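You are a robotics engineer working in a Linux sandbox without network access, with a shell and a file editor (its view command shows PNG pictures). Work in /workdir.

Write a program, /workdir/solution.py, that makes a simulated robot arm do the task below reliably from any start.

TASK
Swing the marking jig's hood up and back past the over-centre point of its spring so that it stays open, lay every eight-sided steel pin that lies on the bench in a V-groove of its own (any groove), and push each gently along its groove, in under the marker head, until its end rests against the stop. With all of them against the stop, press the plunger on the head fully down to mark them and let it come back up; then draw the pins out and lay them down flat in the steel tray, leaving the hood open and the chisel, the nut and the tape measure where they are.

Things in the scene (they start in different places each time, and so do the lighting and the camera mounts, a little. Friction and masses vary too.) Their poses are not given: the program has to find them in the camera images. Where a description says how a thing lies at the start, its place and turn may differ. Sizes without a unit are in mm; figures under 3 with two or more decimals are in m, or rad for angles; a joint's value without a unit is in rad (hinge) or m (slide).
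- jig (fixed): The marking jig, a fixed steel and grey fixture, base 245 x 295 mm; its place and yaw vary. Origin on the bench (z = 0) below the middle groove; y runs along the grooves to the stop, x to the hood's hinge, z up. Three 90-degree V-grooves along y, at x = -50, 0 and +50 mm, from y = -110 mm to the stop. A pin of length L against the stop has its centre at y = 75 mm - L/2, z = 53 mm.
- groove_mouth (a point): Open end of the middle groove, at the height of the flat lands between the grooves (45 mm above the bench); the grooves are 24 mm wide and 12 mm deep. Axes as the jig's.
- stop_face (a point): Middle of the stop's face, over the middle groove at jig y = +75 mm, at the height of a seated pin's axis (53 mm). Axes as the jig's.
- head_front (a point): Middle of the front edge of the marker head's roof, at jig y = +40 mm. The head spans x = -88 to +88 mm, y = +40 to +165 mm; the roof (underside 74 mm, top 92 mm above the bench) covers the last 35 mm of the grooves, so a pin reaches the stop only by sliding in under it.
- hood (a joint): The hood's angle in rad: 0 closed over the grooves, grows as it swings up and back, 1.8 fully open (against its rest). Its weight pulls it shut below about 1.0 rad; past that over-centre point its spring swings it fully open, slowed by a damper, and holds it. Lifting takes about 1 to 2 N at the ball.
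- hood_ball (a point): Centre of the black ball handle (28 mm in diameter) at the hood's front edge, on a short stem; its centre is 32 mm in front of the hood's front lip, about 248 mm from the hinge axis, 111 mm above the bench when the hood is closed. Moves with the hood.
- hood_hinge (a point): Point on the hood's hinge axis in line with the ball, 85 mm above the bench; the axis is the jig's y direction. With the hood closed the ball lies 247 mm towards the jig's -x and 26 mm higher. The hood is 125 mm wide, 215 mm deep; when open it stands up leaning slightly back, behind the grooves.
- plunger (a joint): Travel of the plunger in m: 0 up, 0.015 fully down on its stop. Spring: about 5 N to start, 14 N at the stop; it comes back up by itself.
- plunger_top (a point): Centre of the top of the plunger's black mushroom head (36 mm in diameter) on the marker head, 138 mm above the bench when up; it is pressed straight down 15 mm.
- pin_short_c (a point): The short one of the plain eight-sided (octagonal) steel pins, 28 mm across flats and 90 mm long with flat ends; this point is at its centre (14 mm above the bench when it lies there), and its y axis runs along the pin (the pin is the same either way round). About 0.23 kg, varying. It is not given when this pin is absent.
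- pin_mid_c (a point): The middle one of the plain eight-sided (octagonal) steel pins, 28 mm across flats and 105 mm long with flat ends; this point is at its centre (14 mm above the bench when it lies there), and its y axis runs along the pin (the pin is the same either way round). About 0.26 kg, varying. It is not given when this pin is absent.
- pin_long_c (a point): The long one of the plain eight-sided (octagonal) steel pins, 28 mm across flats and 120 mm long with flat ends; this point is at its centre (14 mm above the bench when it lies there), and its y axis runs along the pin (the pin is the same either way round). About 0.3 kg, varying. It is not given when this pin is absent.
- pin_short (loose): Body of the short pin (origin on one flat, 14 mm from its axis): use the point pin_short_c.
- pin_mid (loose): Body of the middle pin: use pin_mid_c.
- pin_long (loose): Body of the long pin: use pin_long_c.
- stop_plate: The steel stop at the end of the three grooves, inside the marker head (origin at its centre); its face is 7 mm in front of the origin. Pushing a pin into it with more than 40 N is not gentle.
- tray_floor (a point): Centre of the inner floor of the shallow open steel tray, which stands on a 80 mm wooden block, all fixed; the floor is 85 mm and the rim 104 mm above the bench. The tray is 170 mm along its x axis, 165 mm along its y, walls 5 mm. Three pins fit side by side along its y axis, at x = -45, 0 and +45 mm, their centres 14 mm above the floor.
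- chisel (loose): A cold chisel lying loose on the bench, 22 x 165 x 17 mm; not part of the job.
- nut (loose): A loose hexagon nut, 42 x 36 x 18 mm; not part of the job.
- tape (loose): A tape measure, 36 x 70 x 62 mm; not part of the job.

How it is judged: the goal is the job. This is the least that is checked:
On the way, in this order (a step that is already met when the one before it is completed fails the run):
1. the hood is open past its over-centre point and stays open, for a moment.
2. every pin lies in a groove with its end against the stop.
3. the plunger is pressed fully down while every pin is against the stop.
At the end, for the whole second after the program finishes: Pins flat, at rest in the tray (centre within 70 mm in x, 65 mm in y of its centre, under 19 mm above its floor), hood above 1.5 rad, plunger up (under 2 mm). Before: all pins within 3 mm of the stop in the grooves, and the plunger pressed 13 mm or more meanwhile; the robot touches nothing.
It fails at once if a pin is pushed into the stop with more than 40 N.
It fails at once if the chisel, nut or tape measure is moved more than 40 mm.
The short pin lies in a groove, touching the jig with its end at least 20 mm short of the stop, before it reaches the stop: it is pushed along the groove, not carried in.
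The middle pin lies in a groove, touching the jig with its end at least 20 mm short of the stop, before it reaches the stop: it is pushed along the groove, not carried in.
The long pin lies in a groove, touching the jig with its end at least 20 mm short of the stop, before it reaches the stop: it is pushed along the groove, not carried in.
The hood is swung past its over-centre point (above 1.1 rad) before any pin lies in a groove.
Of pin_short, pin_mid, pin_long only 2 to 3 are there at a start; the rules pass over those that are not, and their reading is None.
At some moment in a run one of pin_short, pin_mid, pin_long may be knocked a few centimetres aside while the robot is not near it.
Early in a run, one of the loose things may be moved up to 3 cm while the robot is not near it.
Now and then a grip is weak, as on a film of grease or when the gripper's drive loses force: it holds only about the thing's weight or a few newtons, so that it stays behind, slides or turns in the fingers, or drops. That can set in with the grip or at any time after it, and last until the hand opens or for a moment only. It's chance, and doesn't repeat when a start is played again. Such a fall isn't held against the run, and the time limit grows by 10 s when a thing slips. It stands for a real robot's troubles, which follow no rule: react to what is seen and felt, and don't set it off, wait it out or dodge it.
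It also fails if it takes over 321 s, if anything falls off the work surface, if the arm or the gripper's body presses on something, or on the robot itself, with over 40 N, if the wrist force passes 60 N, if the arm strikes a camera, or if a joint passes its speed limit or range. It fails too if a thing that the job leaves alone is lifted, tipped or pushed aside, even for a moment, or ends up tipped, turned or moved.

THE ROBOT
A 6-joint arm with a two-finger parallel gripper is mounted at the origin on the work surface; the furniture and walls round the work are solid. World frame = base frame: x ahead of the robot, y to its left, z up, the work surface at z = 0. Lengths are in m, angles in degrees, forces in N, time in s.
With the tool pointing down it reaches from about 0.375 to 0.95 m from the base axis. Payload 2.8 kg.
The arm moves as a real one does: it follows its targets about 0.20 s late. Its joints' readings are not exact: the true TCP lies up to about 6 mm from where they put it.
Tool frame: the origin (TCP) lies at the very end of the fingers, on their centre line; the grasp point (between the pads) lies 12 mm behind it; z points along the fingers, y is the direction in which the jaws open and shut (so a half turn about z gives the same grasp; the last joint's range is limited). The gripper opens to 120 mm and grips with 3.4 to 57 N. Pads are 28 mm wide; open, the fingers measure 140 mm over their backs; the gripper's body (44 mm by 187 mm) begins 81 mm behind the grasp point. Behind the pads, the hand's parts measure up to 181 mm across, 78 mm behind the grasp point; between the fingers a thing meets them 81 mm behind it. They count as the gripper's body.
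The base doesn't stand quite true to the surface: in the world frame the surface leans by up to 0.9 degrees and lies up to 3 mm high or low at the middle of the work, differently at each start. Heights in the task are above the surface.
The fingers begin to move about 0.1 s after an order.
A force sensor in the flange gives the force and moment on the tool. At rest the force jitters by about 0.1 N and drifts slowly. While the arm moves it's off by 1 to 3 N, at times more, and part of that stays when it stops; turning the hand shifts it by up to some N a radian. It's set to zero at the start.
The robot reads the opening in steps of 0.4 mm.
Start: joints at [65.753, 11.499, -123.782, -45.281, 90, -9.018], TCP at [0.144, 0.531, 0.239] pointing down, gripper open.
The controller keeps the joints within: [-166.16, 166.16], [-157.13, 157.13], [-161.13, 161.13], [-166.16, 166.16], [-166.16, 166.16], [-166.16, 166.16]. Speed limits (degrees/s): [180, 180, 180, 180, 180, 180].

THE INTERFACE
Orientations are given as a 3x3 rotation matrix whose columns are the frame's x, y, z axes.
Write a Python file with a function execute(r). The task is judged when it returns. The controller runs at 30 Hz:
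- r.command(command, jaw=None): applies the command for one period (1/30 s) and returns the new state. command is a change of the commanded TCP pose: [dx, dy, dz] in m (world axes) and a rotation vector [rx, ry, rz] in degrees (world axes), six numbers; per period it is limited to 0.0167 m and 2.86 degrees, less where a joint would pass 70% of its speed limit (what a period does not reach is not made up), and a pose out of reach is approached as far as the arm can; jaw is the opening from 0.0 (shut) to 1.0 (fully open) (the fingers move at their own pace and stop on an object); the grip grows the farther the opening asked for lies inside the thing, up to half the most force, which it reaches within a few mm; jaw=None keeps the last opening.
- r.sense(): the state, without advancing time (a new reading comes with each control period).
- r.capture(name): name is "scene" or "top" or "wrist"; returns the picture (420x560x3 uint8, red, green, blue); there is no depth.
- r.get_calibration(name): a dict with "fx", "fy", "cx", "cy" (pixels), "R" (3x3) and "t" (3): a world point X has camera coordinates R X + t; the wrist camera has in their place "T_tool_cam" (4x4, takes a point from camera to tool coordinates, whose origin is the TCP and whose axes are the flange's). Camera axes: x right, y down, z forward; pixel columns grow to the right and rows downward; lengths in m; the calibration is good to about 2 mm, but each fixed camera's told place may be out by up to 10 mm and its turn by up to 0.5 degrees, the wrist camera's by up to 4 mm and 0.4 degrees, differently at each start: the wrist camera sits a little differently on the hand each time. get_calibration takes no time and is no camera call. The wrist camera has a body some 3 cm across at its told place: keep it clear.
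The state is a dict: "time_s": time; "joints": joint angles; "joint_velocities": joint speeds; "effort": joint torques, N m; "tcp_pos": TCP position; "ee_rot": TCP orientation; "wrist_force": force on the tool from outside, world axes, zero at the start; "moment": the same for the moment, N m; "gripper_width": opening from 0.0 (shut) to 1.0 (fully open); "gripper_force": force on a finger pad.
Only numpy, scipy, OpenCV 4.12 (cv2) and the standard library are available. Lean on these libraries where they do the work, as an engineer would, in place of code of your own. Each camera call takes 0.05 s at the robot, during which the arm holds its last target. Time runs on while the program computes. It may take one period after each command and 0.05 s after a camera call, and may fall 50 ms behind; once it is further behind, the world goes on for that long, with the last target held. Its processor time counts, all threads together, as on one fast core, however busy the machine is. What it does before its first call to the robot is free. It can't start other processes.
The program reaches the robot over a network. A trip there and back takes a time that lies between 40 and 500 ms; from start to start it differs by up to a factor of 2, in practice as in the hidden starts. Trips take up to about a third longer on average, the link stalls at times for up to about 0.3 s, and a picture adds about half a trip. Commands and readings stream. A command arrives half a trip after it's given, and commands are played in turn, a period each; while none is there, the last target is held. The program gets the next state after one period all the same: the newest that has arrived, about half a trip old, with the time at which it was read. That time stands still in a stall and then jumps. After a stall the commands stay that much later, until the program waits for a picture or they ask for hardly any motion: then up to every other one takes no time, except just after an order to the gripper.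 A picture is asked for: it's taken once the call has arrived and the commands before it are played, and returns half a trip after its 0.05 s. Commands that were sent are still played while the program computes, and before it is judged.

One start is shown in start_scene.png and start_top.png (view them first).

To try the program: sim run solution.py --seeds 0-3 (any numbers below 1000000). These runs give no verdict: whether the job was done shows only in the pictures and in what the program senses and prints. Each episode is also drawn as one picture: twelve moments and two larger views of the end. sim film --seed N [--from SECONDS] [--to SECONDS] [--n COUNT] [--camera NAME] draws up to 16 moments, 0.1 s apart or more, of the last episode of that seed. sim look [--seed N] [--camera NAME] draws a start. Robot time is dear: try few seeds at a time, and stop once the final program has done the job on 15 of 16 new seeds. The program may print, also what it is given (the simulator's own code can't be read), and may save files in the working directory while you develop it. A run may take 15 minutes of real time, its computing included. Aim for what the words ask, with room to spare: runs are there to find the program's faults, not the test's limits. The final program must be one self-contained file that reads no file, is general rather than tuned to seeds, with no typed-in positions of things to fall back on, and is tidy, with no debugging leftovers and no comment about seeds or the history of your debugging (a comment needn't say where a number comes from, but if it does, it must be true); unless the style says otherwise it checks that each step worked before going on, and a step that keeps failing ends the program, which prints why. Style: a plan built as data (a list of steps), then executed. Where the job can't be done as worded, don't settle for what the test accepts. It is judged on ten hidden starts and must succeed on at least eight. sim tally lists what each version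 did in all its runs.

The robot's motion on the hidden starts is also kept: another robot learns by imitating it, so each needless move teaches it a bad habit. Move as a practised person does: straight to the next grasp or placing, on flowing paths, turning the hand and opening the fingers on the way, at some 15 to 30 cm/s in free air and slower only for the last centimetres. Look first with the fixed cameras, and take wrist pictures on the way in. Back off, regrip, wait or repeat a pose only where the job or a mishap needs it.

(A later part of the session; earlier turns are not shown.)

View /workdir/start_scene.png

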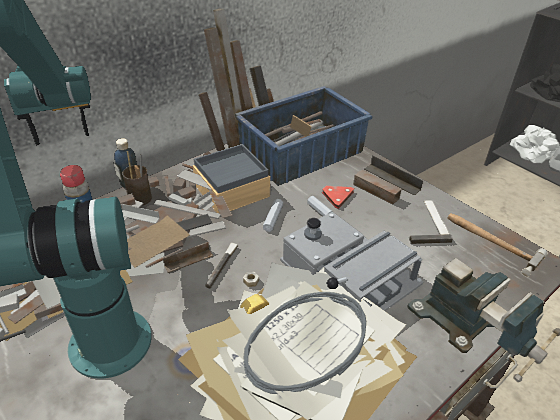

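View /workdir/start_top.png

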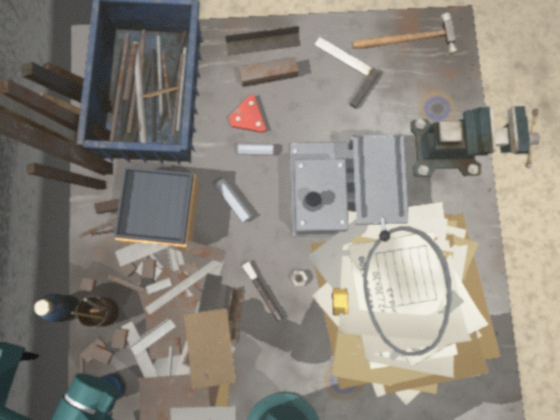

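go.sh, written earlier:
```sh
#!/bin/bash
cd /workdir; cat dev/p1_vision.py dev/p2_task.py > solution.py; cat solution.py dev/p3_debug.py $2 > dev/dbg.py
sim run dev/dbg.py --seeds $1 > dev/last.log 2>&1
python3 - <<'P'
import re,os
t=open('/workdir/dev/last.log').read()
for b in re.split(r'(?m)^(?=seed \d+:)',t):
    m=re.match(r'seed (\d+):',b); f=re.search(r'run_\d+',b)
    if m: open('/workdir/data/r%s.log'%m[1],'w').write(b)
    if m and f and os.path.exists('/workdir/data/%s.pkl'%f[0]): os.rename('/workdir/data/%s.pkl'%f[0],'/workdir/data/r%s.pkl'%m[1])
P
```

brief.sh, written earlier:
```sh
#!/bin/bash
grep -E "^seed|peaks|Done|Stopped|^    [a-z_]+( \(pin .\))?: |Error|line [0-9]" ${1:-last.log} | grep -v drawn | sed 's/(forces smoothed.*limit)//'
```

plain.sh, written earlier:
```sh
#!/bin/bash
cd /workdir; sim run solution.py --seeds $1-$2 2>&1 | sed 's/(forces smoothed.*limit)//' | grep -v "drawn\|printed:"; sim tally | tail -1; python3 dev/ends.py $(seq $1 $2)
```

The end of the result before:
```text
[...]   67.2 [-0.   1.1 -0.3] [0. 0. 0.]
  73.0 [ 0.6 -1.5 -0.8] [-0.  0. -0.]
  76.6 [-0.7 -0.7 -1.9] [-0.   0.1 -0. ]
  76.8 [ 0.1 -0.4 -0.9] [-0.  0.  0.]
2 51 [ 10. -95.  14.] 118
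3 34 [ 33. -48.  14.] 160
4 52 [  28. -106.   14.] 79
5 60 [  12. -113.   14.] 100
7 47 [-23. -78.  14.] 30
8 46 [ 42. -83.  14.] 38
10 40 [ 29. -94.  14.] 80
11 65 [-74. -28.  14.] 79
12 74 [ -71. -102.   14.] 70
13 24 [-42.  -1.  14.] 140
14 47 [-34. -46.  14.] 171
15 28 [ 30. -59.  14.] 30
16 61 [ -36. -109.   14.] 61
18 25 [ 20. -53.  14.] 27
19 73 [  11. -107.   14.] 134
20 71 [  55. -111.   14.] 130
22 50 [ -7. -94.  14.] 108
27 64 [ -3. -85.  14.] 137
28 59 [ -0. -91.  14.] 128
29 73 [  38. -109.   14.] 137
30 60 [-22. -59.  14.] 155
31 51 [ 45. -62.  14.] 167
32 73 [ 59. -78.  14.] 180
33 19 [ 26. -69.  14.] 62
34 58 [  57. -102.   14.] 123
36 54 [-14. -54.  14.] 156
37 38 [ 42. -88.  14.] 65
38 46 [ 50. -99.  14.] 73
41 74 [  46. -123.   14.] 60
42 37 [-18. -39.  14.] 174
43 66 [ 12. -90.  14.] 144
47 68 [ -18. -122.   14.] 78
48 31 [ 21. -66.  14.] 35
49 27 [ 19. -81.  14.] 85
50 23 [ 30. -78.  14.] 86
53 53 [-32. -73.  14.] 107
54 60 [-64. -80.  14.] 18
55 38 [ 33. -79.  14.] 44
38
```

```bash
cd /workdir/dev; cat > t20.py <<'EOF'
exec(open('p1_vision.py').read()+open('p2_task.py').read())
import pickle,time
from multiprocessing import Pool
np.set_printoptions(precision=0,suppress=True,linewidth=200)
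D=pickle.load(open('../data/near.pkl','rb'))
def case(k):
    rng=np.random.default_rng(k); d,T=D[k%len(D)]; sc=Scene.__new__(Scene); sc.__dict__.update(d)
    a=rng.uniform(0,2*np.pi); L=PIN_LENGTHS[k%3]
    if k>=len(D): T=shifted(T,0.033*np.array([np.cos(a),np.sin(a),0]))@pose(rotation=turn('z',rng.uniform(-12,12)))
    p=Pin(T,L,'exactly'); sc.pins=[p]
    if sc.room(T[None],axis_points(L))[0]<0.011: return None
    return sc,p
def run(k):
    c=case(k)
    if c is None: return None
    sc,p=c; g=sc.plan_grasp(p,hand_at(sc.jig,(0,0,.15),-90))
    return k,local(sc.crate,p.pose[:3,3])*1e3,heading(p.pose),p.length,None if g is None else np.r_[local(p.pose,g[0][:3,3])*1e3,sc.room(g[0][None],hand_points(g[1]))*1e3]
if __name__=='__main__':
    R=[r for r in Pool(4).map(run,range(len(D)*8)) if r]
    for r in R:
        if r[4] is None or abs(r[4][0])>33 or r[4][3]<3: print(r[0],r[1],'%.0f'%r[2],r[3],r[4])
    print(len(R),sum(r[4] is None for r in R))
EOF
nproc; time python3 t20.py
```

```text
4
1 [ 33. -48.  14.] 160 0.105 [-16.  42.  -5.   2.]
58 [-35. -29.  14.] 164 0.105 [ 8. -0. -5.  3.]
60 [ 42. -49.  14.] 169 0.09 [ 0. 42. -5.  1.]
127 [ 50. -39.  14.] 20 0.105 [ -8. -24.  -4.   2.]
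162 [ -5. -30.  14.] 165 0.09 None
172 [ -7. -29.  14.] 165 0.105 [32. -0. -5.  0.]
173 [ 74. -46.  14.] 167 0.12 [-20.  42.  -5.   0.]
191 [ 66. -51.  14.] 167 0.12 [ 0. 42. -5.  3.]
238 [-63. -30.  14.] 180 0.105 [ 0.  0. -5.  3.]
250 [ 66. -46.  14.] -176 0.105 None
253 [-17. -21.  14.] 160 0.105 None
275 [-12. -14.  14.] 147 0.12 None
291 [ -4. -23.  14.] 156 0.09 None
291 5

real	0m4.206s
user	0m13.286s
sys	0m1.079s
```

```bash
cd /workdir/dev; cat > e23.py <<'EOF'
from ed import *
t('''FREE_SPEED, TURN_SPEED = 0.26, 65  # m/s, degrees/s
''','''FREE_SPEED = 0.26  # m/s
TURN_SPEEDS = np.array([38, 38, 65])  # degrees/s; tilting the hand asks more of the joints than turning it
''')
t('''            n = int(max(distance(last, T) / speed, angle(last, T) / TURN_SPEED) * RATE) + 1
''','''            n = int(max(distance(last, T) / speed, np.linalg.norm(swing(last, T) / TURN_SPEEDS)) * RATE) + 1
''')
t('''def angle(a, b):
    return np.linalg.norm(swing(a, b))


''','')
t("angle(self.target, back) / 2)) + 1","np.linalg.norm(swing(self.target, back)) / 2)) + 1")
t('''    unloaded: bool = False''','''    glimpse: float = 0  # the score of its last sighting under the scrap
    unloaded: bool = False''')
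t('''Pin(T, length, "covered", hidden=True))''','''Pin(T, length, "covered", hidden=True, glimpse=score))''')
t('''        if score > (GLIMPSED / 2 if pin.hidden else GLIMPSED):
            pin.pose, pin.length, pin.known = T, length, "covered"
''','''        must_be_there = pin.hidden and len(self.scene.pins) == 2
        if score > (0 if must_be_there else 0.75 * GLIMPSED if pin.hidden else GLIMPSED):
            pin.pose, pin.length, pin.known, pin.glimpse = T, length, "covered", score
''')
t('''        return separate(s._replace(score=s.score - 0.15 * sum(distance(s.pose, T) < 0.02 for T in self.misses))
                        for s in sightings)
''','''        def misses(sighting):
            return sum(axis_gap(sighting.pose, sighting.length, T[:3, 3]) < 0.02 for T in self.misses)

        return separate(s._replace(score=s.score - 0.15 * misses(s)) for s in sightings)
''')
t('''        gap = 0.022 if pin.known == "covered" else 0.007 if on_bench else 0.0035 if pin.unloaded else 0.005
''','''        if pin.known == "covered":
            gap = 0.011 if pin.glimpse > LIKELY else 0.022
        else:
            gap = 0.007 if on_bench else 0.0035 if pin.unloaded else 0.005
''')
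t('''    def options_for(self, pin, facing):''','''    def options_for(self, pin, facing, by_end):''')
t('''        allowed = (abs(along) * MM < pin.length / 2 - 0.012) & ((turned == 0) | (abs(wrist_joint(facing)) > 25))
''','''        allowed = (abs(along) * MM < pin.length / 2 - 0.012) & ((turned == 0) | (abs(wrist_joint(facing)) > 25))
        if by_end:
            options = GRASP_OPTIONS[allowed & (aside == 0) & (along != 0) & (abs(along) <= 16)]
            options[:, 1] += np.sign(options[:, 1]) * (pin.length / 2 - PAD_HALF_WIDTH) / MM
            return options
''')
t("    def plan_grasp(self, pin, hand):","    def plan_grasp(self, pin, hand, by_end=False):")
t("self.options_for(pin, facing), [1","self.options_for(pin, facing, by_end), [1")
t.block('    def take(self, pin):','    def look_at_held','''    def close_on(self, pin, grasp, opening):
        """Comes down on a pin and grips it; gives the waypoint by which to rise from there."""
        scene = self.scene
        on_block = box_distance(BLOCK_BOX, local(scene.jig, pin.pose[:3, 3])) < 0.02
        pin.known, pin.view = "lost", None
        pin.misses.append(grasp)
        standoff = shifted(grasp, scene.standoff(grasp, opening))
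        descent = [Waypoint(shifted(standoff, 0.038 * UP), 0.15), Waypoint(shifted(grasp, 0.022 * UP), 0.08),
                   Waypoint(grasp, 0.06)]
        above = shifted(standoff, (0.09 if on_block else 0.07) * UP)
        self.travel(scene.raised(above, opening, 0.004), opening, then=descent)
        self.arm.settle()
        self.close_fingers(FIRM_GRIP, 15)
        pin.misses.clear()
        return Waypoint(shifted(standoff, 0.025 * UP), 0.15)

    def pull_clear(self, pin):
        """Slides a pin out of a tight place by the end that sticks out; gives the grip that then has room, if any."""
        arm, scene = self.arm, self.scene
        choice = scene.plan_grasp(pin, arm.target, by_end=True)
        if choice is None or scene.height(pin.pose[:3, 3]) > 0.022:
            return None
        grasp, opening = choice
        outwards = pin.pose[:3, 0] * np.sign(local(pin.pose, grasp[:3, 3])[0])
        stops = np.array([shifted(grasp, outwards * way) for way in mm(*range(0, 60, 5))])
        stop = stops[np.logical_and.accumulate(scene.room(stops, hand_points(opening), scene.others(pin)) >= 0)][-1]
        self.close_on(pin, grasp, opening)
        arm.follow([Waypoint(shifted(stop, MM * UP), 0.08)], holding=True)
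        arm.set_opening(opening, lambda: arm.opening > opening - 2 * MM)
        pin.pose = stop @ np.linalg.inv(grasp) @ pin.pose
        self.leave_upwards(0.07)
        return scene.plan_grasp(pin, arm.target) if self.look_closely(pin) else None

    def take(self, pin):
        """Grips a pin wherever it lies; one that is under the marker head is to be drawn out first."""
        scene = self.scene
        if pin.known == "held":
            return
        choice = scene.plan_grasp(pin, self.arm.target) or self.pull_clear(pin)
        if choice is None:
            pin.known = "lost"
            raise Mishap("there is no room for the fingers beside the pin")
        grasp, opening = choice
        rise = self.close_on(pin, grasp, opening)
        centre = pin.pose[:3, 3] - grasp[:3, 1] * local(grasp, pin.pose[:3, 3])[1]
        axis = pin.pose[:3, 0] @ grasp[:3, :3]
        tilt = np.degrees(np.arctan(-axis[2] / axis[0]))
        pin.grip = pose(local(grasp, centre), turn("y", tilt)) @ FACE_DOWN
        pin.known, pin.hidden = "held", False
        self.leave_upwards(max(0.09, scene.height(centre) + 0.055), self.draw_out(pin) or [rise])

''')
EOF
python3 e23.py; sed -i "s/g=sc.plan_grasp(p,hand_at(sc.jig,(0,0,.15),-90))/H=hand_at(sc.jig,(0,0,.15),-90); g=sc.plan_grasp(p,H) or sc.plan_grasp(p,H,True)/" t20.py; python3 t20.py; grep -n "angle(" p2_task.py p3_debug.py; awk 'length>120' p2_task.py; ./go.sh 113; sed -n '36,70p' ../data/r113.log | cut -c1-150; ./brief.sh
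```

```text
1 [ 33. -48.  14.] 160 0.105 [-16.  42.  -5.   2.]
58 [-35. -29.  14.] 164 0.105 [ 8. -0. -5.  3.]
60 [ 42. -49.  14.] 169 0.09 [ 0. 42. -5.  1.]
127 [ 50. -39.  14.] 20 0.105 [ -8. -24.  -4.   2.]
162 [ -5. -30.  14.] 165 0.09 None
172 [ -7. -29.  14.] 165 0.105 [32. -0. -5.  0.]
173 [ 74. -46.  14.] 167 0.12 [-20.  42.  -5.   0.]
191 [ 66. -51.  14.] 167 0.12 [ 0. 42. -5.  3.]
238 [-63. -30.  14.] 180 0.105 [ 0.  0. -5.  3.]
250 [ 66. -46.  14.] -176 0.105 None
253 [-17. -21.  14.] 160 0.105 None
275 [-12. -14.  14.] 147 0.12 [50. -0. -5. 10.]
291 [ -4. -23.  14.] 156 0.09 None
291 4
p2_task.py:253:FINGER_POINTS = Edges([*(rectangle(-14, 14, 0, 10, z) for z in range(0, -81, -16)),
p2_task.py:254:                       rectangle(-14, 14, 21, 31, -81)], 0.007).points
p2_task.py:255:BODY_POINTS = np.vstack([Edges([rectangle(-22, 22, -94, 94, -90)], 0.005).points,
p2_task.py:256:                         Edges([line((0, -94, -90), (0, 94, -90)), rectangle(-22, 22, -94, 94, -160)], 0.02).points,
p2_task.py:639:            scene.hood = hood_angle(arm.look(), scene.jig)
p2_task.py:653:        if hood_angle(arm.look(), scene.jig) < 1.2:
p2_task.py:1013:        if hood_angle(arm.look_from_above(), scene.jig_from_above) < 1.5:
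      36.4 take done
      36.4   route 3 cpu 0.15
      38.9     held 0.75
      38.9   grip [-0.7 -0.  -4.6 -0.5 -0.5 -0.1]
      38.9   align OPEN_JIG [ 562.3 -127.9    1.9    0.6   -0.     1.8] 0.55 cpu 0.04
      41.8   feel [ 49.5 -17.1  45.9] [-5.9 -2.1  4.1]
      42.1 lay_in_groove done
      45.7   feel [ 50.2 -28.3  50.1] [ -0.8 -11.   -0.8]
      45.7 push_to_stop done
      45.7   grasp (array([-36.,   0.,  -5.,   0.,  15., 180.]), np.float64(0.042)) cpu 0.61
      45.7   route 3 cpu 0.09
      48.9   align CRATE [650.1 212.2  -0.1   0.5   0.4  -3.2] 0.38 cpu 0.08
      48.9   pins 1 0.87 [634.9 243.9  16.   -0.   -0.   93.8] 120 cpu 0.04
      48.9   grasp None cpu 0.89
      48.9   grasp (array([-58.,  -0.,  -5.,   0.,  15., 180.]), np.float64(0.042)) cpu 0.04
      48.9   route 3 cpu 0.12
      53.7   grasp (array([-20.,  -0.,  -5.,   0.,   0., 180.]), np.float64(0.042)) cpu 0.04
      55.4   align CRATE [650.1 214.8  -0.2   0.5   0.4  -3.7] 0.38 cpu 0.07
      55.4   pins 1 0.92 [638.3 189.9  15.8   0.1  -0.   94.4] 120 cpu 0.03
      55.4   grasp (array([-24.,   0.,  -5.,   0.,   0., 180.]), np.float64(0.042)) cpu 0.07
      57.9 take done
      57.9   route 3 cpu 0.12
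      60.7     held 0.75
      60.7   grip [-25.1   0.   -2.1  -0.7  -0.6  -0.2]
      60.7   align OPEN_JIG [ 560.1 -129.1   -0.2    0.7   -0.1    1.8] 0.47 cpu 0.03
      62.9   feel [-49.  -56.5  52.1] [-0.2 -3.2  3.1]
      63.2 lay_in_groove done
      66.7   feel [-49.7 -56.4  50.1] [ -1.2 -10.6  -1.3]
      66.7 push_to_stop done
      68.4   again 0.74 [-1.   1.1 -0.   0.   0.  -0.1] cpu 0.06
      68.4   again 0.76 [-0.5  0.7  0.2 -0.   0.1  0. ] cpu 0.06
      68.4   again 0.65 [-0.4  1.4  0.8  0.  -0.1 -0.1] cpu 0.06
      68.4 check_grooves done
      70.9   feel [-19.4 124.7 135.7] [-5.4 -2.3  6.1]
      73.4   feel [-19.4 124.5 120.7] [-15.6  -1.2  20.1]
seed 113: ran (109.48 s, 3.93 s of it while the program computed)
  peaks : {'wrist_N': 29.37, 'joint_speed': 0.29}
    lay_in_groove (pin 2): it slipped from the fingers.
    Done: 3 pins marked and laid in the tray.
```

```bash
cd /workdir; cmp <(cat dev/p1_vision.py dev/p2_task.py) solution.py; dev/plain.sh 115 118; python3 dev/ends.py 113 115 116 117 118
```

View /workdir/pics/ends.png

```text
seed 115: ran (74.78 s, 1.69 s of it while the program computed)
  peaks : {'wrist_N': 31.71, 'joint_speed': 0.38}
    Done: 2 pins marked and laid in the tray.
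seed 116: stopped at 77.18 s: the force at the wrist passed 60 N (77.18 s, 3.23 s of it while the program computed)
  peaks : {'wrist_N': 61.15, 'joint_speed': 0.3}
    lay_in_tray (pin 1): the pin did not come to rest where it should.
seed 117: ran (92.91 s, 3.52 s of it while the program computed)
  peaks : {'wrist_N': 27.17, 'joint_speed': 0.31}
    lay_in_groove (pin 1): it slipped from the fingers.
    check_tray: a pin does not lie flat in the tray.
    Done: 2 pins marked and laid in the tray.
seed 118: ran (106.92 s, 3.15 s of it while the program computed)
  peaks : {'wrist_N': 31.39, 'joint_speed': 0.28}
    lay_in_groove (pin 1): it slipped from the fingers.
    check_grooves: a pin is no longer against the stop.
    Done: 3 pins marked and laid in the tray.
4 run
version 25, solution.py as it stands: 4 runs, on seeds 115-118; peak wrist force 61 N, highest fall 3 mm, largest shift of a thing to be left alone 0 mm
```

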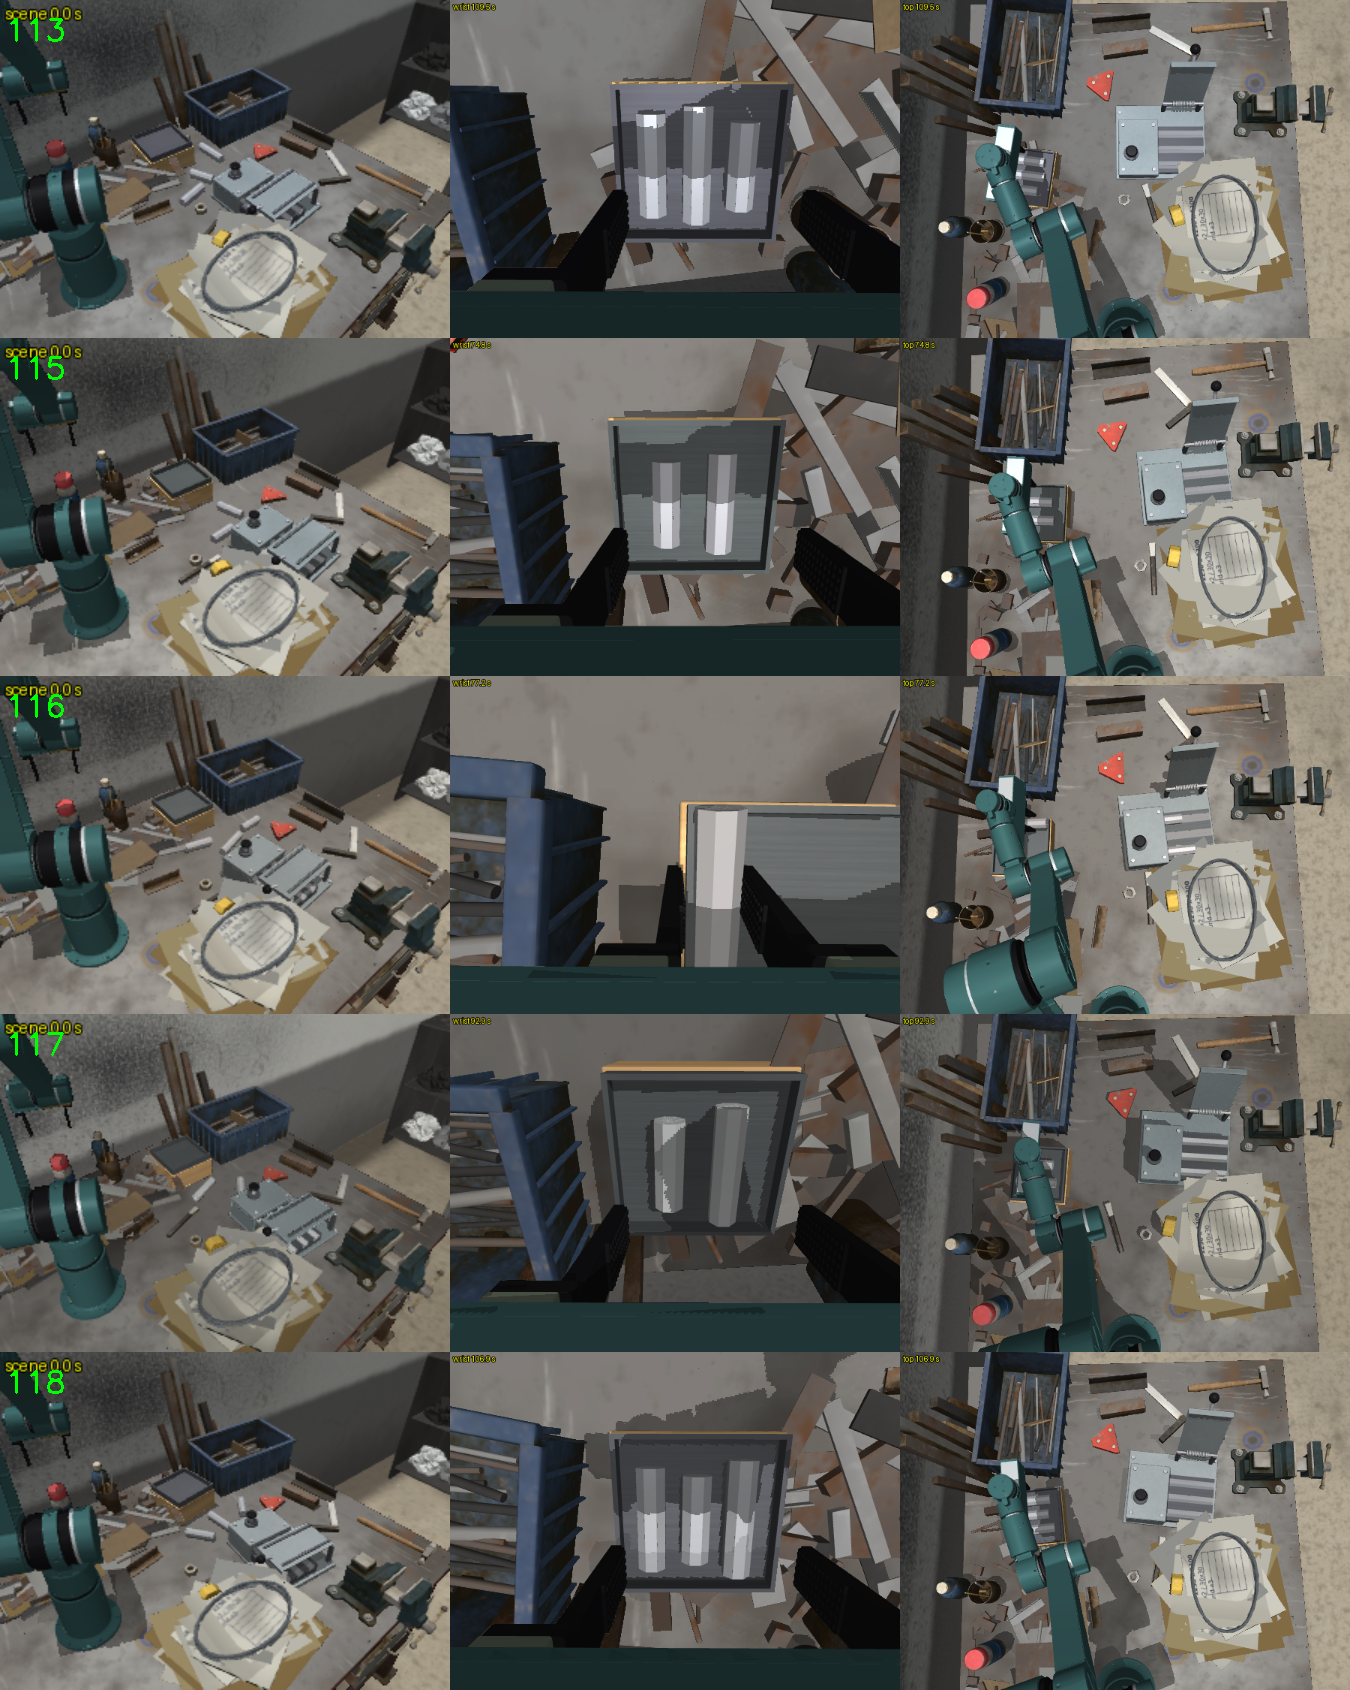

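```bash
cd /workdir; sim film --seed 116 --from 63 --to 77.2 --n 16 --camera wrist
```

```text
picture: /workdir/pics/part_5_116.png
```

View /workdir/pics/part_5_116.png

```bash
cd /workdir/dev; ./go.sh 116; sed -n '5,9p;/mark done/,$p' ../data/r116.log | cut -c1-170; ./brief.sh
```

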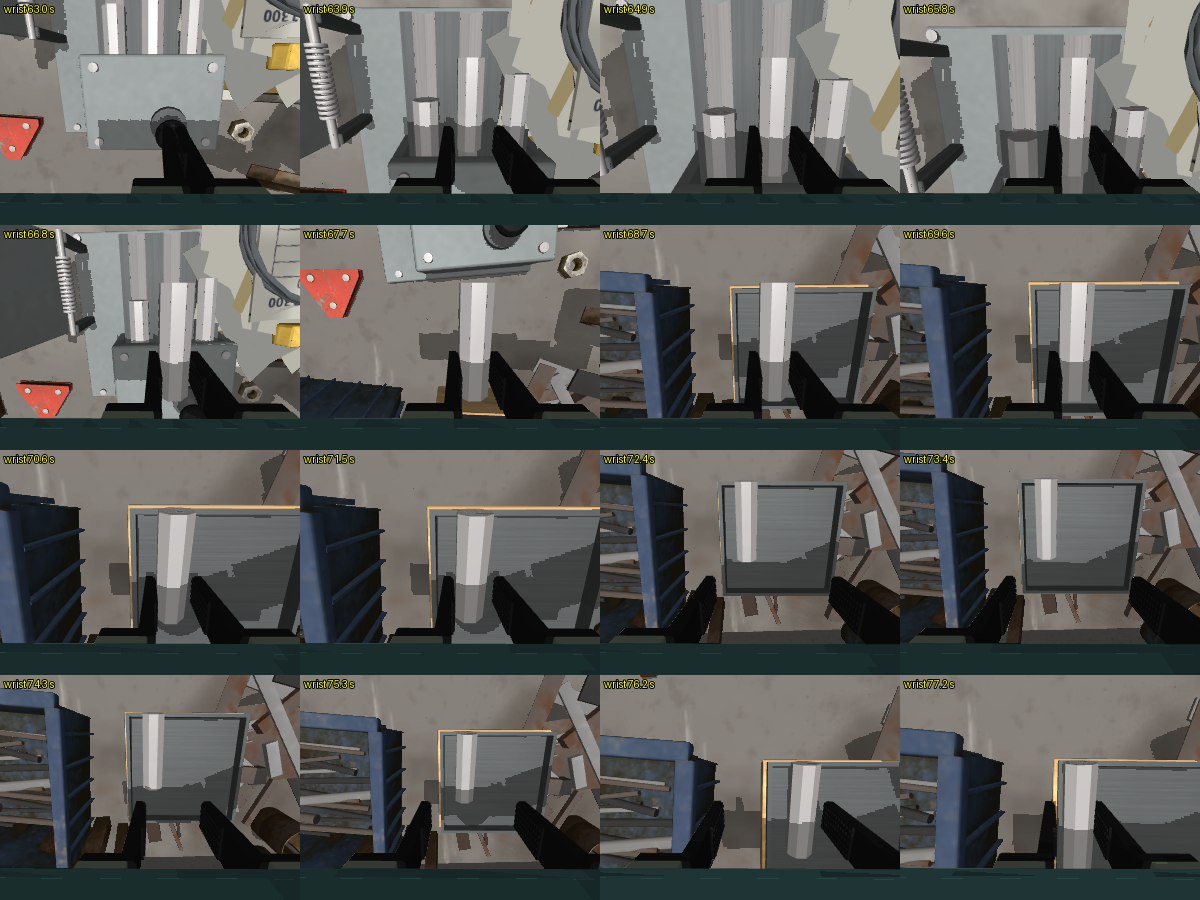

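```text
       0.0   align SHUT_JIG [ 553.5 -158.4   -0.     0.    -0.     7.4] 0.79 cpu 0.19
       0.0   align TRAY [495.4 317.2   0.    0.   -0.    0.5] 0.81 cpu 0.04
       0.0   align CRATE [648.6 222.5   0.    0.   -0.   -3.9] 0.88 cpu 0.03
       0.0 init 3 cpu 0.69
       4.5   align SHUT_JIG [ 554.6 -168.6   -1.8    0.1    0.1    7.6] 0.74 cpu 0.11
      63.5 mark done
      63.5   grasp (array([ 8.,  0., -5., -0.,  0., -0.]), np.float64(0.038)) cpu 0.01
      66.5 take done
      66.5   route 3 cpu 0.19
      70.3     held 0.13
      70.3     held 0.34
      70.3     held 0.00
      70.3   grip [-8.  0. -5.  0.  0.  0.]
      70.3   align TRAY [499.2 307.6  -0.1   0.1   0.2   0.6] 0.78 cpu 0.08
      71.8   feel ('tray', array([ 47.7,  -5.5, 104. ])) [-3.5  1.4  5. ]
    lay_in_tray (pin 1): the pin did not come to rest where it should.
      74.0   pins 1 0.34 [600.8 404.2  22.4  -2.4  21.5  93.2] 105 cpu 0.79
      74.0   pins 1 0.41 [465.  203.7  63.1  -6.9   6.1  -0.1] 105 cpu 0.68
      74.0   pins 1 0.89 [548.1 278.9 109.9  -3.5   8.4  90.7] 105; 0.49 [479.9 211.  112.9  -7.7 -10.3   2.1] 105 cpu 0.63
      74.0   grasp (array([  0.,   0.,  -5.,  10.,   0., 180.]), np.float64(0.035)) cpu 0.03
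      76.3   align CRATE [651.1 210.9  -1.9   0.    0.1  -3.6] 0.59 cpu 0.12
      76.3   pins 2 0.84 [547.7 278.  106.2  -1.9   8.4  90.5] 105; 0.12 [568.  281.  118.8  -2.8  -5.9  68.2] 105 cpu 0.25
      76.3 search done
      76.3   grasp (array([ -0., -30.,  -5.,   0.,   0., 180.]), np.float64(0.095)) cpu 0.03
seed 116 drawn, picture: /workdir/pics/film_130_116.png
1 run
seed 116: stopped at 78.92 s: the force at the wrist passed 60 N (78.92 s, 3.86 s of it while the program computed)
  peaks : {'wrist_N': 63.53, 'joint_speed': 0.3}
    lay_in_tray (pin 1): the pin did not come to rest where it should.
```

```bash
cd /workdir/dev; sed -n '10,/mark done/p' ../data/r116.log | cut -c1-170 | grep -v "route\|grasp"; python3 show.py 116 20 72; cd ..; sim film --seed 116 --from 54 --to 65 --n 16 --camera wrist
```

View /workdir/pics/z.png

```text
       4.5 survey_jig done
      10.2   hood 1.4
      10.2 open_hood done
      12.9   pins 1 0.85 [463.3 152.9   8.2   0.   -0.1 167.7] 105 cpu 0.15
      15.4 take done
      18.3     held 0.62
      18.3   grip [-1.8  0.  -1.4 -3.4  0.3  0.1]
      18.3   align OPEN_JIG [ 554.8 -167.6   -0.9    0.1    0.1    7.7] 0.46 cpu 0.03
      22.3   feel [  0.2 -25.8  45.3] [-8.1  0.2  4.3]
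      22.7 lay_in_groove done
      26.4   feel [  0.2 -42.9  50.3] [-2.2 -8.9 -2. ]
      26.4 push_to_stop done
      29.4   pins 1 0.95 [567.1  88.1  14.9  -0.    0.   20.5] 120 cpu 0.19
      31.8 take done
      34.9     held 0.79
      34.9   grip [ 0.2  0.  -6.1  0.4 -0.6  0.1]
      34.9   align OPEN_JIG [ 554.2 -167.2   -0.8    0.1    0.1    7.5] 0.56 cpu 0.03
      37.6   feel [-49.7 -31.1  47.4] [-8.7  1.   5.8]
      38.1 lay_in_groove done
      41.9   feel [-49.9 -58.1  50.3] [-2.9 -8.8 -1. ]
      41.9 push_to_stop done
      44.6   align CRATE [649.  214.1  -1.4   0.1   0.1  -3.4] 0.30 cpu 0.25
      44.6   pins 1 0.88 [699.7 135.2  14.3  -0.    0.    6.1] 90 cpu 0.04
      47.3 take done
      50.2     held 0.78
      50.2   grip [-0.4  0.  -6.1 -0.3 -0.4  0.1]
      50.2   align OPEN_JIG [ 554.9 -167.9   -1.6   -0.    -0.     7.3] 0.45 cpu 0.04
      52.6   feel [ 49.7 -16.4  48.3] [-8.5  0.1  4.7]
      53.0 lay_in_groove done
      56.5   feel [ 50.1 -27.8  50.1] [-2.6 -7.  -1.2]
      56.5 push_to_stop done
      58.3   pins 1 0.47 [ 554.3 -177.8   51.7    0.2   -0.   -82.6] 105 cpu 0.07
      58.3   pins 1 0.60 [ 594.8 -198.3   73.3   -4.   -22.3  100.1] 105 cpu 0.32
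      58.3   pins 1 0.30 [ 591.8 -177.1   82.     1.9  -22.    99.5] 105 cpu 0.22
      58.3   again 0.00 [-8.2 -2.1  0.6 -0.  -0.1  0.5] cpu 0.74
      58.3   again 0.64 [ 1.  -1.9  0.4  0.   0.   0.4] cpu 0.06
      58.3   pins 1 0.55 [ 612.3 -223.8   51.5    0.5   -0.   -82.7] 90 cpu 0.06
      58.3   again 0.57 [ 2.7 -2.1  0.7 -0.   0.1  0.2] cpu 0.14
      58.3 check_grooves done
      61.0   feel [-19.5 124.6 138.8] [-7.5 -0.1  4.4]
      63.4   feel [-19.2 124.6 124. ] [-17.6   1.5  20.5]
      63.5 mark done
picture: /workdir/pics/part_6_116.png
```

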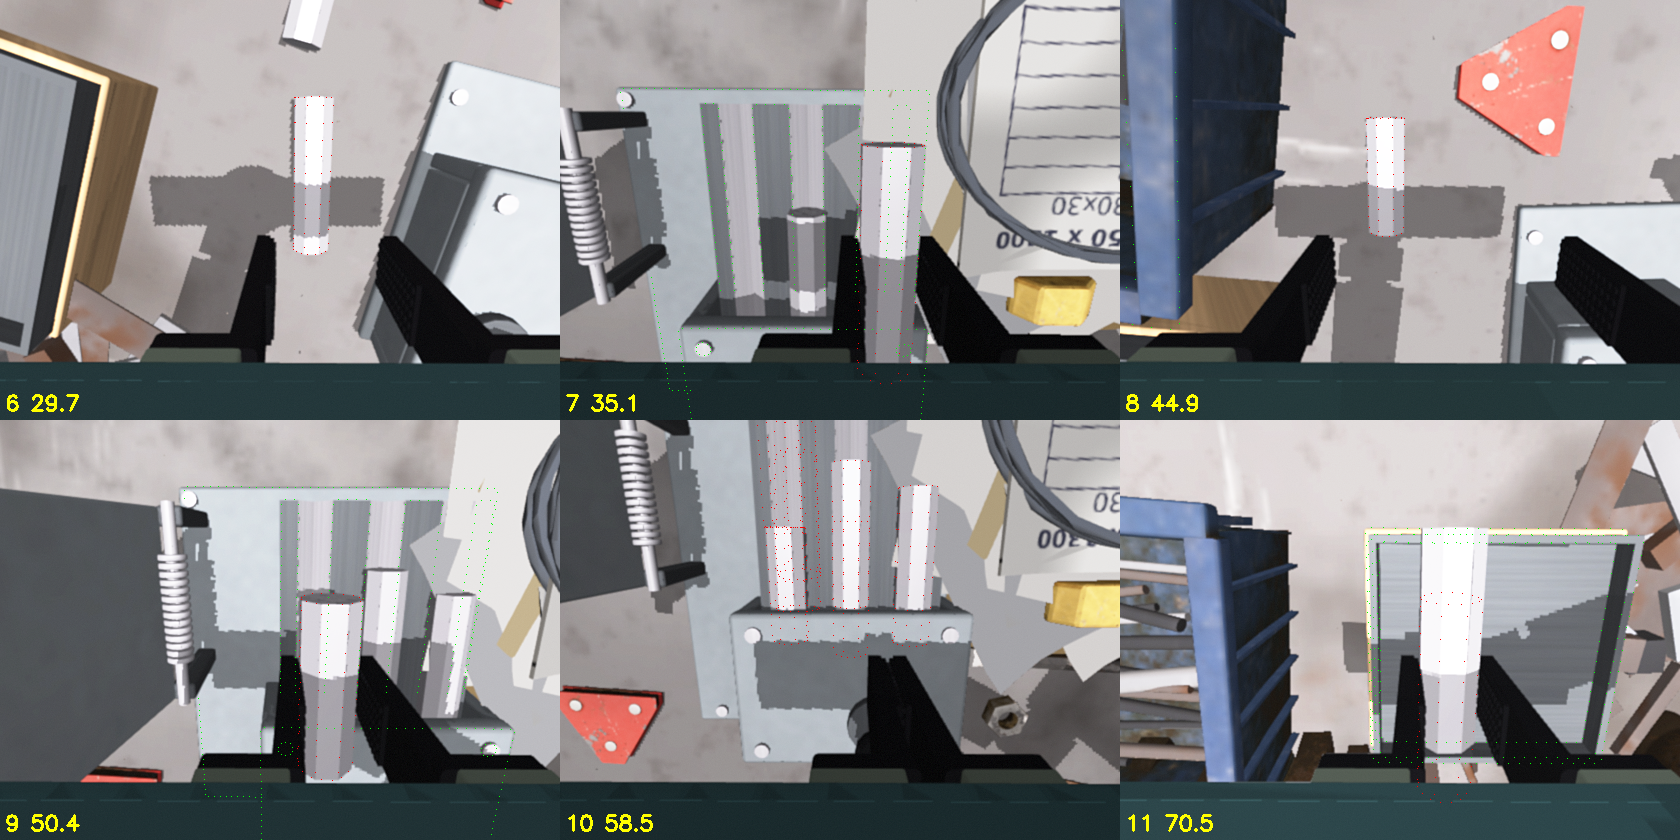

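```bash
cd /workdir/dev; cat > e24.py <<'EOF'
from ed import *
v("GROOVES = mm(50, 0, -50)  # by choice for the short, the middle and the long pin","GROOVES = mm(50, 0, -50)  # in the order of filling: papers may hide the last from the camera")
v('''        moved = max(sighting(nudges(span(24, 1.5), z=span(4, 2))),''','''        moved = max(sighting(nudges(span(39, 1.5), z=span(4, 2))),''')
v("if moved.score > max(stayed.score + 0.15, 0.42):","if moved.score > max(stayed.score + 0.15, 0.42 if stayed.score > 0.2 else 0.35):")
t('''    known: str = "roughly"  # or "exactly", "as left" (not seen since), "covered" (by the scrap), "held", "lost"
''','''    # How well its pose is known: "roughly", "exactly", "covered" (by the scrap), "held", "lost",
    # "as left" (in a groove, not looked at since the hand was away) or "unseen" (looked for there in vain).
    known: str = "roughly"
''')
t('''        """Whether the pin has been pushed to the stop and is known to lie in a groove still."""
        return pin.known == "exactly" and pin.measured and self.groove_of(pin) is not None
''','''        """Whether the pin has been pushed to the stop and has not been seen to leave its groove."""
        return pin.known in ("exactly", "unseen") and pin.measured and self.groove_of(pin) is not None
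''')
t('''        return self.loaded(pin) and local(self.jig, pin.pose[:3, 3])[1] + pin.length / 2 > STOP_Y - 0.005
''','''        end = local(self.jig, pin.pose[:3, 3])[1] + pin.length / 2
        return self.loaded(pin) and pin.known == "exactly" and end > STOP_Y - 0.005
''')
t('''        return max([here, *(s for s in moved if s.score > max(LIKELY, here.score + 0.15))], key=by_score)
''','''        moved = [s for s in moved if s.score > here.score + 0.15
                 and s.score > (GLIMPSED if in_line(s.pose) else LIKELY)]
        return max([here, *moved], key=by_score)
''')
t('''        if self.groove_of(pin) is None:
            here = best''','''        def in_line(T):
            return groove is not None and self.groove_at(T) == groove

        if groove is None:
            here = best''')
t("        view, length = self.only(view, pin), pin.length\n","        view, length, groove = self.only(view, pin), pin.length, self.groove_of(pin)\n")
t.block('    def groove_of(self, pin):','    def free_grooves','''    def groove_at(self, T):
        """The x of the groove in which a pin with this pose lies, or None."""
        x, y, z = local(self.jig, T[:3, 3])
        groove = GROOVES[abs(GROOVES - x).argmin()]
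        aligned = abs(T[:3, 0] @ self.jig[:3, 1]) > 0.99
        return groove if aligned and abs(groove - x) < 0.006 and abs(z - SEATED_Z) < 0.01 and abs(y) < 0.11 else None

    def groove_of(self, pin):
        return self.groove_at(pin.pose)

''')
t.block('    def options_for(','    def rate_grasps','''    def options_for(self, pin, facing, by_end):
        """The grips worth trying. Only on the bench may the fingers slide a pin; in a groove they must be upright."""
        _, along, aside, lean, pitch, turned = GRASP_OPTIONS.T
        allowed = (abs(along) * MM < pin.length / 2 - 0.012) & ((turned == 0) | (abs(wrist_joint(facing)) > 25))
        if by_end or not self.lies_on_bench(pin):
            allowed &= aside == 0
        if by_end:
            options = GRASP_OPTIONS[allowed & (along != 0) & (abs(along) <= 16)]
            options[:, 1] += np.sign(options[:, 1]) * (pin.length / 2 - PAD_HALF_WIDTH) / MM
            return options
        if self.groove_of(pin) is not None:
            front = local(self.jig, apply(facing, np.outer(along, (MM, 0, 0))))[:, 1] + PAD_HALF_WIDTH
            allowed &= (lean == 0) & (pitch == 0) & (turned == 0) & (front < ROOF_Y - 9 * MM)
        return GRASP_OPTIONS[allowed][:4000]

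''')
t("        on_bench = self.height(pin.pose[:3, 3]) < 0.022\n","        on_bench = self.lies_on_bench(pin)\n")
t("if choice is None or scene.height(pin.pose[:3, 3]) > 0.022:","if choice is None or not scene.lies_on_bench(pin):")
t('''    def groove_at(self, T):''','''    def lies_on_bench(self, pin):
        return self.height(pin.pose[:3, 3]) < 0.022

    def groove_at(self, T):''')
t.block('    def check_groove(self, pin, view):','    def locate(','''    def check_groove(self, pin, view):
        """Looks for a pin that was left in a groove, and follows it if it has been knocked since."""
        scene, left = self.scene, pin.pose
        score, T, _ = scene.sight_again(view, pin)
        if score > GLIMPSED and distance(T, left) > 0.008 and scene.groove_at(T) is not None:
            # The edge of the hand's shadow can pass for a pin's end, but it moves with the hand.
            self.travel(shifted(self.arm.target, scene.jig[:3, :3] @ mm(0, -30, 0)))
            first, (score, T, _) = T, scene.sight_again(self.arm.look(), pin)
            if distance(T, first) > 0.005 and distance(T, left) > 0.008:
                score = 0
        pin.known = "exactly" if score > GLIMPSED else "unseen"
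        if score > GLIMPSED and distance(T, left) > 0.008:
            pin.pose = T
            if scene.groove_at(T) is None and not self.look_closely(pin, view):
                pin.pose, pin.known = left, "unseen"

''')
t('''        choice = GROOVES[PIN_LENGTHS.index(self.longest(pin))]
        pin.groove = min(scene.free_grooves(pin), key=lambda x: abs(x - choice))
''','''        pin.groove = scene.free_grooves(pin)[0]
        self.leave_unwatched(pin)
''')
t('''        for other in scene.others(pin):
            if scene.groove_of(other) is not None:
                other.known = "as left"
''','''        self.leave_unwatched(pin)
''')
t('''    def check_groove(self, pin, view):''','''    def leave_unwatched(self, pin):
        """While the hand carries this pin about, those in the grooves may be knocked."""
        for other in self.scene.others(pin):
            if self.scene.loaded(other):
                other.known = "as left"

    def check_groove(self, pin, view):''')
t('''        pin.known, pin.measured, pin.groove = "lost", False, scene.groove_of(pin)
        tail = behind(local(scene.jig, pin.pose[:3, 3])[1] - pin.length / 2 - 0.008)
''','''        leeway = 0.045 if pin.known == "unseen" else 0.008
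        pin.known, pin.measured, pin.groove = "lost", False, scene.groove_of(pin)
        tail = behind(local(scene.jig, pin.pose[:3, 3])[1] - pin.length / 2 - leeway)
''')
t("# coming back to a pin that was knocked","# coming back to a pin pushed in before")
t('''        for pin in self.scene.pins:
            self.check_groove(pin, view)
            if not self.scene.at_stop(pin):
                raise Mishap("a pin is no longer against the stop")
''','''        for pin in self.scene.pins:
            if pin.known == "as left":
                self.check_groove(pin, view)
        if not all(map(self.scene.at_stop, self.scene.pins)):
            raise Mishap("a pin is not seen to lie against the stop")
''')
t('''(Job.push_to_stop, Scene.at_stop))
        unloading''','''(Job.push_to_stop, Scene.at_stop))
    for pin in reversed(range(3)):
        unloading''')
EOF
python3 e24.py; cat > t21.py <<'EOF'
exec(open('p1_vision.py').read()+open('p2_task.py').read())
import pickle
np.set_printoptions(precision=1,suppress=True,linewidth=200)
L=pickle.load(open('../data/r116.pkl','rb')); P=L['pics']
def view(i):
    cam=[e for e in L['ev'] if e[0]==i][0][1]; s=P[i][3]; hand=pose(s['tcp_pos'],s['ee_rot']); v=View(P[i][1],P[i][2],cam)
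    for b in hand_boxes(s['gripper_width']*.12): v.cover(apply(hand,box_corners(b)))
    return v,hand
sc=Scene.__new__(Scene); sc.jig=[e for e in L['ev'] if e[2]=='OPEN_JIG'][-1][4]; sc.tray=pose((.499,.307,0)); sc.crate=pose((.65,.21,0)); sc.hood=1.8
sc.pins=[Pin(in_groove(sc.jig,x,STOP_Y-l/2),l,'exactly') for x,l in zip(mm(0,-50,50),mm(105,120,90))]
v,_=view(10); s=sc.sight_again(v,sc.pins[0]); print(s.score,local(sc.pins[0].pose,s.pose[:3,3])*1e3)
v,hand=view(11); bs=best_sighting
def best_sighting(*a): r=bs(*a); print('  ',r.score,local(hand,r.pose[:3,3])*1e3); return r
T=find_held_pin(v,hand@pose((0,0,-.005))@FACE_DOWN,hand@pose(mm(-8,0,-5))@FACE_DOWN,.105); print(local(hand,T[:3,3])*1e3)
EOF
python3 t21.py; awk 'length>120' p1_vision.py p2_task.py
```

```text
0.47264736695130005 [32.3 -1.8  0.2]
   0.12590248705092855 [-4.9  0.  -8.7]
   0.7121138334339485 [23.4  0.1 -8.7]
   0.0 [ 0.3 -0.  -7.6]
[23.4  0.1 -8.7]
```

```bash
cd /workdir/dev; ./go.sh 116,117; ./brief.sh; for s in 116 117; do sed -n '10,$p' ../data/r$s.log | cut -c1-150 | grep -v "route\|align\|held"; done
```

```text
seed 116: ran (104.67 s, 3.5 s of it while the program computed)
  peaks : {'wrist_N': 29.05, 'joint_speed': 0.29}
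    check_grooves: a pin is not seen to lie against the stop.
    Done: 3 pins marked and laid in the tray.
seed 117: ran (74.08 s, 1.85 s of it while the program computed)
  peaks : {'wrist_N': 28.94, 'joint_speed': 0.31}
    Done: 2 pins marked and laid in the tray.
       4.5 survey_jig done
      10.0   hood 1.4
      10.0 open_hood done
      10.0   grasp (array([  0.,   0.,  -5.,  10.,   0., 180.]), np.float64(0.042)) cpu 0.05
      12.8   pins 1 0.79 [463.4 153.2  14.6   0.    0.1 167.5] 105 cpu 0.11
      12.8   grasp (array([  0.,  -0.,  -5.,  10.,   0., 180.]), np.float64(0.042)) cpu 0.03
      15.2 take done
      18.0   grip [  0.6  -0.2  -9.  -10.1  -0.8   0.1]
      20.2   feel [ 50.  -23.4  46.9] [-6.2 -0.2  4.9]
      20.5 lay_in_groove done
      24.2   feel [ 50.2 -43.   50.4] [-2.7 -8.7 -0.7]
      24.2 push_to_stop done
      24.2   grasp (array([ 0.,  0., -5., -0.,  0.,  0.]), np.float64(0.042)) cpu 0.01
      27.1   pins 1 0.87 [566.8  87.8  14.6  -0.1   0.   20.5] 120 cpu 0.52
      27.1   grasp (array([ 0.,  0., -5., -0.,  0., -0.]), np.float64(0.042)) cpu 0.01
      29.5 take done
      32.6   grip [ 0.9 -0.4 -8.4  0.7 -0.6  0.1]
      34.7   feel [ -0.3 -30.8  46.7] [-7.4 -0.3  4.2]
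      35.0 lay_in_groove done
      39.0   feel [  0.1 -57.7  50.3] [-3.5 -8.3 -1.4]
      39.0 push_to_stop done
      39.0   grasp (array([ -0., -36.,  -5.,   0.,   0.,  -0.]), np.float64(0.114)) cpu 0.02
      42.0   pins 1 0.91 [700.1 134.7  14.4   0.    0.1   6. ] 90 cpu 0.04
      42.0   grasp (array([  0., -36.,  -5.,  -0.,   0.,   0.]), np.float64(0.114)) cpu 0.02
      44.7 take done
      47.5   grip [-0.9  0.1 -5.7  0.  -0.5  0. ]
      50.3   feel [-49.4 -17.5  46.9] [-7.8  1.4  5.8]
      50.6 lay_in_groove done
      54.2   feel [-49.9 -29.2  50.2] [-3.8 -7.8 -0.9]
      54.2 push_to_stop done
      55.8   pins 1 0.82 [ 604.1 -171.2   53.8   -0.     0.1  -82.7] 105 cpu 0.06
      55.8   pins 1 0.31 [ 529.6 -182.9   80.8   -1.7  -20.2   78.3] 105; 0.31 [ 565.5 -219.6   74.3   -0.5  -15.5   89.8] 105 cpu 0.44
      55.8   pins 1 0.35 [ 590.1 -169.1   84.2   -3.   -31.5  100.4] 105; 0.34 [ 533.3 -152.8   97.    -0.8  -22.5   92.8] 105 cpu 0.22
      55.8   again 0.82 [33.1 -0.6  0.1 -0.3 -0.   0.2] cpu 1.30
      57.5   pins 1 0.75 [ 604.6 -172.6   53.5    0.1    0.   -82.7] 105 cpu 0.07
      57.5   pins 1 0.35 [ 529.  -184.5   78.    -0.6  -22.4   76.5] 105 cpu 0.42
      57.5   pins 1 0.45 [ 535.7 -145.6  100.6    1.5  -30.8   90. ] 105; 0.33 [ 570.8 -181.7   89.1   -2.4  -19.9   99.3] 105 cpu 0.33
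      57.5   again 0.75 [34.6 -0.4 -0.2 -0.2 -0.1  0.2] cpu 0.89
      57.5   pins 1 0.48 [ 552.  -154.8   53.6    0.3    0.1  -82.8] 120 cpu 0.07
      57.5   again 0.48 [ 2.9 -0.5  0.3 -0.   0.1  0.5] cpu 0.13
    check_grooves: a pin is not seen to lie against the stop.
      62.5   feel [ 50.  -43.7  50.4] [-3.4 -9.4 -0.9]
      62.5 push_to_stop done
      64.2 check_grooves done
      66.6   feel [-19.5 124.6 136.7] [-7.4 -0.5  5.3]
      69.0   feel [-19.4 124.5 121.8] [-17.1   2.   19.3]
      69.1 mark done
      69.1   grasp (array([16.,  0., -5., -0.,  0.,  0.]), np.float64(0.038)) cpu 0.01
      72.1 take done
      75.8   grip [-14.    0.3  -4.5  -0.4  -0.7  -0. ]
      78.5   feel ('tray', array([ 46.3, -13.8,  94.6])) [-5.8 -1.8  3.6]
      78.8 lay_in_tray done
      81.5   pins 1 0.53 [ 556.5 -186.6   53.3   -0.3    0.1  -82.9] 120; 0.28 [ 507.4 -196.4   53.     0.1    0.1  -83. ] 120 cpu 0.07
      81.5   again 0.61 [ 4.6  0.3 -0.5 -0.1  0.1  0.4] cpu 0.14
      81.5   grasp (array([ 0.,  0., -5., -0.,  0., -0.]), np.float64(0.038)) cpu 0.00
      83.8 take done
      87.6   grip [ 2.5 -0.  -5.3 -0.8 -0.9 -0.1]
      87.6   again 0.88 [-0.2  1.2  1.4  0.   0.2 -0. ] cpu 0.01
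      89.8   feel ('tray', array([-43.9,   2.5,  95.2])) [-5.4 -0.5  3. ]
      90.1 lay_in_tray done
      92.9   again 0.75 [ 3.2  0.2 -0.3 -0.   0.2  0.4] cpu 0.12
      92.9   grasp (array([ 8.,  0., -5., -0.,  0.,  0.]), np.float64(0.038)) cpu 0.01
      95.2 take done
      98.9   grip [-6.4 -0.2 -5.5  0.1 -0.9 -0.2]
      98.9   pins 1 0.70 [454.4 308.5  95.9   2.4  -0.   91. ] 120; 0.42 [402.6 319.5  91.7  -1.6  -4.7  88.1] 120 cpu 0.18
      98.9   again 0.71 [-1.1  1.7  1.3 -0.   0.1  0.1] cpu 0.18
      98.9   again 0.87 [-0.7  1.5  1.6  0.1  0.3 -0.1] cpu 0.00
     101.1   feel ('tray', array([ 1.2, -6.4, 95.6])) [-5.8 -1.   3. ]
     101.4 lay_in_tray done
     102.6   again 0.88 [-0.1  2.4  1.7 -0.   0.1  0.2] cpu 0.09
     102.6   again 0.84 [-0.3  2.8  1.9  0.  -0.   0.5] cpu 0.07
     102.6   again 0.90 [ 0.2  2.5  1.7  0.1  0.1 -0.1] cpu 0.06
     102.6   hood 1.8
     102.6 inspect done
    Done: 3 pins marked and laid in the tray.
       4.6 survey_jig done
      10.1   hood 1.42
      10.1 open_hood done
      14.1   pins 2 0.00 [325.5  95.3   8.5  -0.3  -0.   -2.2] 90 cpu 0.05
      14.1 find_covered_pins done
      14.1   grasp (array([ -0.,   0.,  -5.,   0.,   0., 180.]), np.float64(0.042)) cpu 0.01
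      17.3   pins 1 0.93 [632.8  66.   13.8   0.1  -0.1  51.3] 90 cpu 0.12
      17.3   grasp (array([  0.,  -0.,  -5.,   0.,   0., 180.]), np.float64(0.042)) cpu 0.01
      19.5 take done
      21.9   grip [ 0.3  0.  -7.8 -1.  -0.3  0. ]
      24.6   feel [ 50.5 -16.   44.3] [-10.3   4.8   3.8]
      24.9 lay_in_groove done
      28.5   feel [ 50.3 -28.8  50.2] [-6.3 -3.8 -0.7]
      28.5 push_to_stop done
      28.5   grasp (array([-0.,  0., -5., 10.,  0.,  0.]), np.float64(0.042)) cpu 0.02
      31.5   pins 1 0.94 [516.6 146.2  15.6  -0.1  -0.   20.8] 120 cpu 0.15
      31.5   grasp (array([ 0., -0., -5., 10.,  0.,  0.]), np.float64(0.042)) cpu 0.02
      33.9 take done
      37.2   grip [  1.1   0.1  -8.5 -10.9  -0.4   0.1]
      39.9   feel [ -0.  -30.6  44.3] [-11.    4.9   4.1]
      40.2 lay_in_groove done
      43.9   feel [  0.2 -58.8  50.3] [-6.5 -3.7 -1.6]
      43.9 push_to_stop done
      45.6   again 0.70 [ 2.  -1.2 -0.2 -0.   0.  -0.1] cpu 0.22
      45.6 check_grooves done
      47.9   feel [-19.4 124.7 137.5] [-9.8  5.2  5. ]
      50.5   feel [-19.3 124.9 122.5] [-20.5   7.7  19.8]
      50.6 mark done
      50.6   grasp (array([ 0., -0., -5., -0.,  0.,  0.]), np.float64(0.038)) cpu 0.01
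      53.5 take done
      57.2   grip [ 0.7  0.2 -6.  -2.  -2.9  0. ]
      59.4   feel ('tray', array([29.4,  0.6, 95.5])) [-7.2  4.2  3.6]
      59.7 lay_in_tray done
      62.3   again 0.72 [ 1.4  0.2  0.1 -0.1  0.3  0.4] cpu 0.06
      62.3   grasp (array([16.,  0., -5.,  0.,  0., -0.]), np.float64(0.038)) cpu 0.00
      64.5 take done
      68.3   grip [-16.1   0.1  -3.9  -0.2  -0.9  -0.1]
      68.3   again 0.85 [-0.8  0.8  0.5  0.   0.4  0.1] cpu 0.01
      70.6   feel ('tray', array([-26.8, -16. ,  96. ])) [-7.1  3.4  4. ]
      70.8 lay_in_tray done
      72.2   again 0.85 [-0.1  2.6  1.6 -0.   0.3  0.4] cpu 0.31
      72.2   again 0.88 [-0.8  2.1  1.7 -0.   0.1  0. ] cpu 0.07
      72.2   hood 1.8
      72.2 inspect done
    Done: 2 pins marked and laid in the tray.
seed 116 drawn, picture: /workdir/pics/film_132_116.png
seed 117 drawn, picture: /workdir/pics/film_132_117.png
2 run
```

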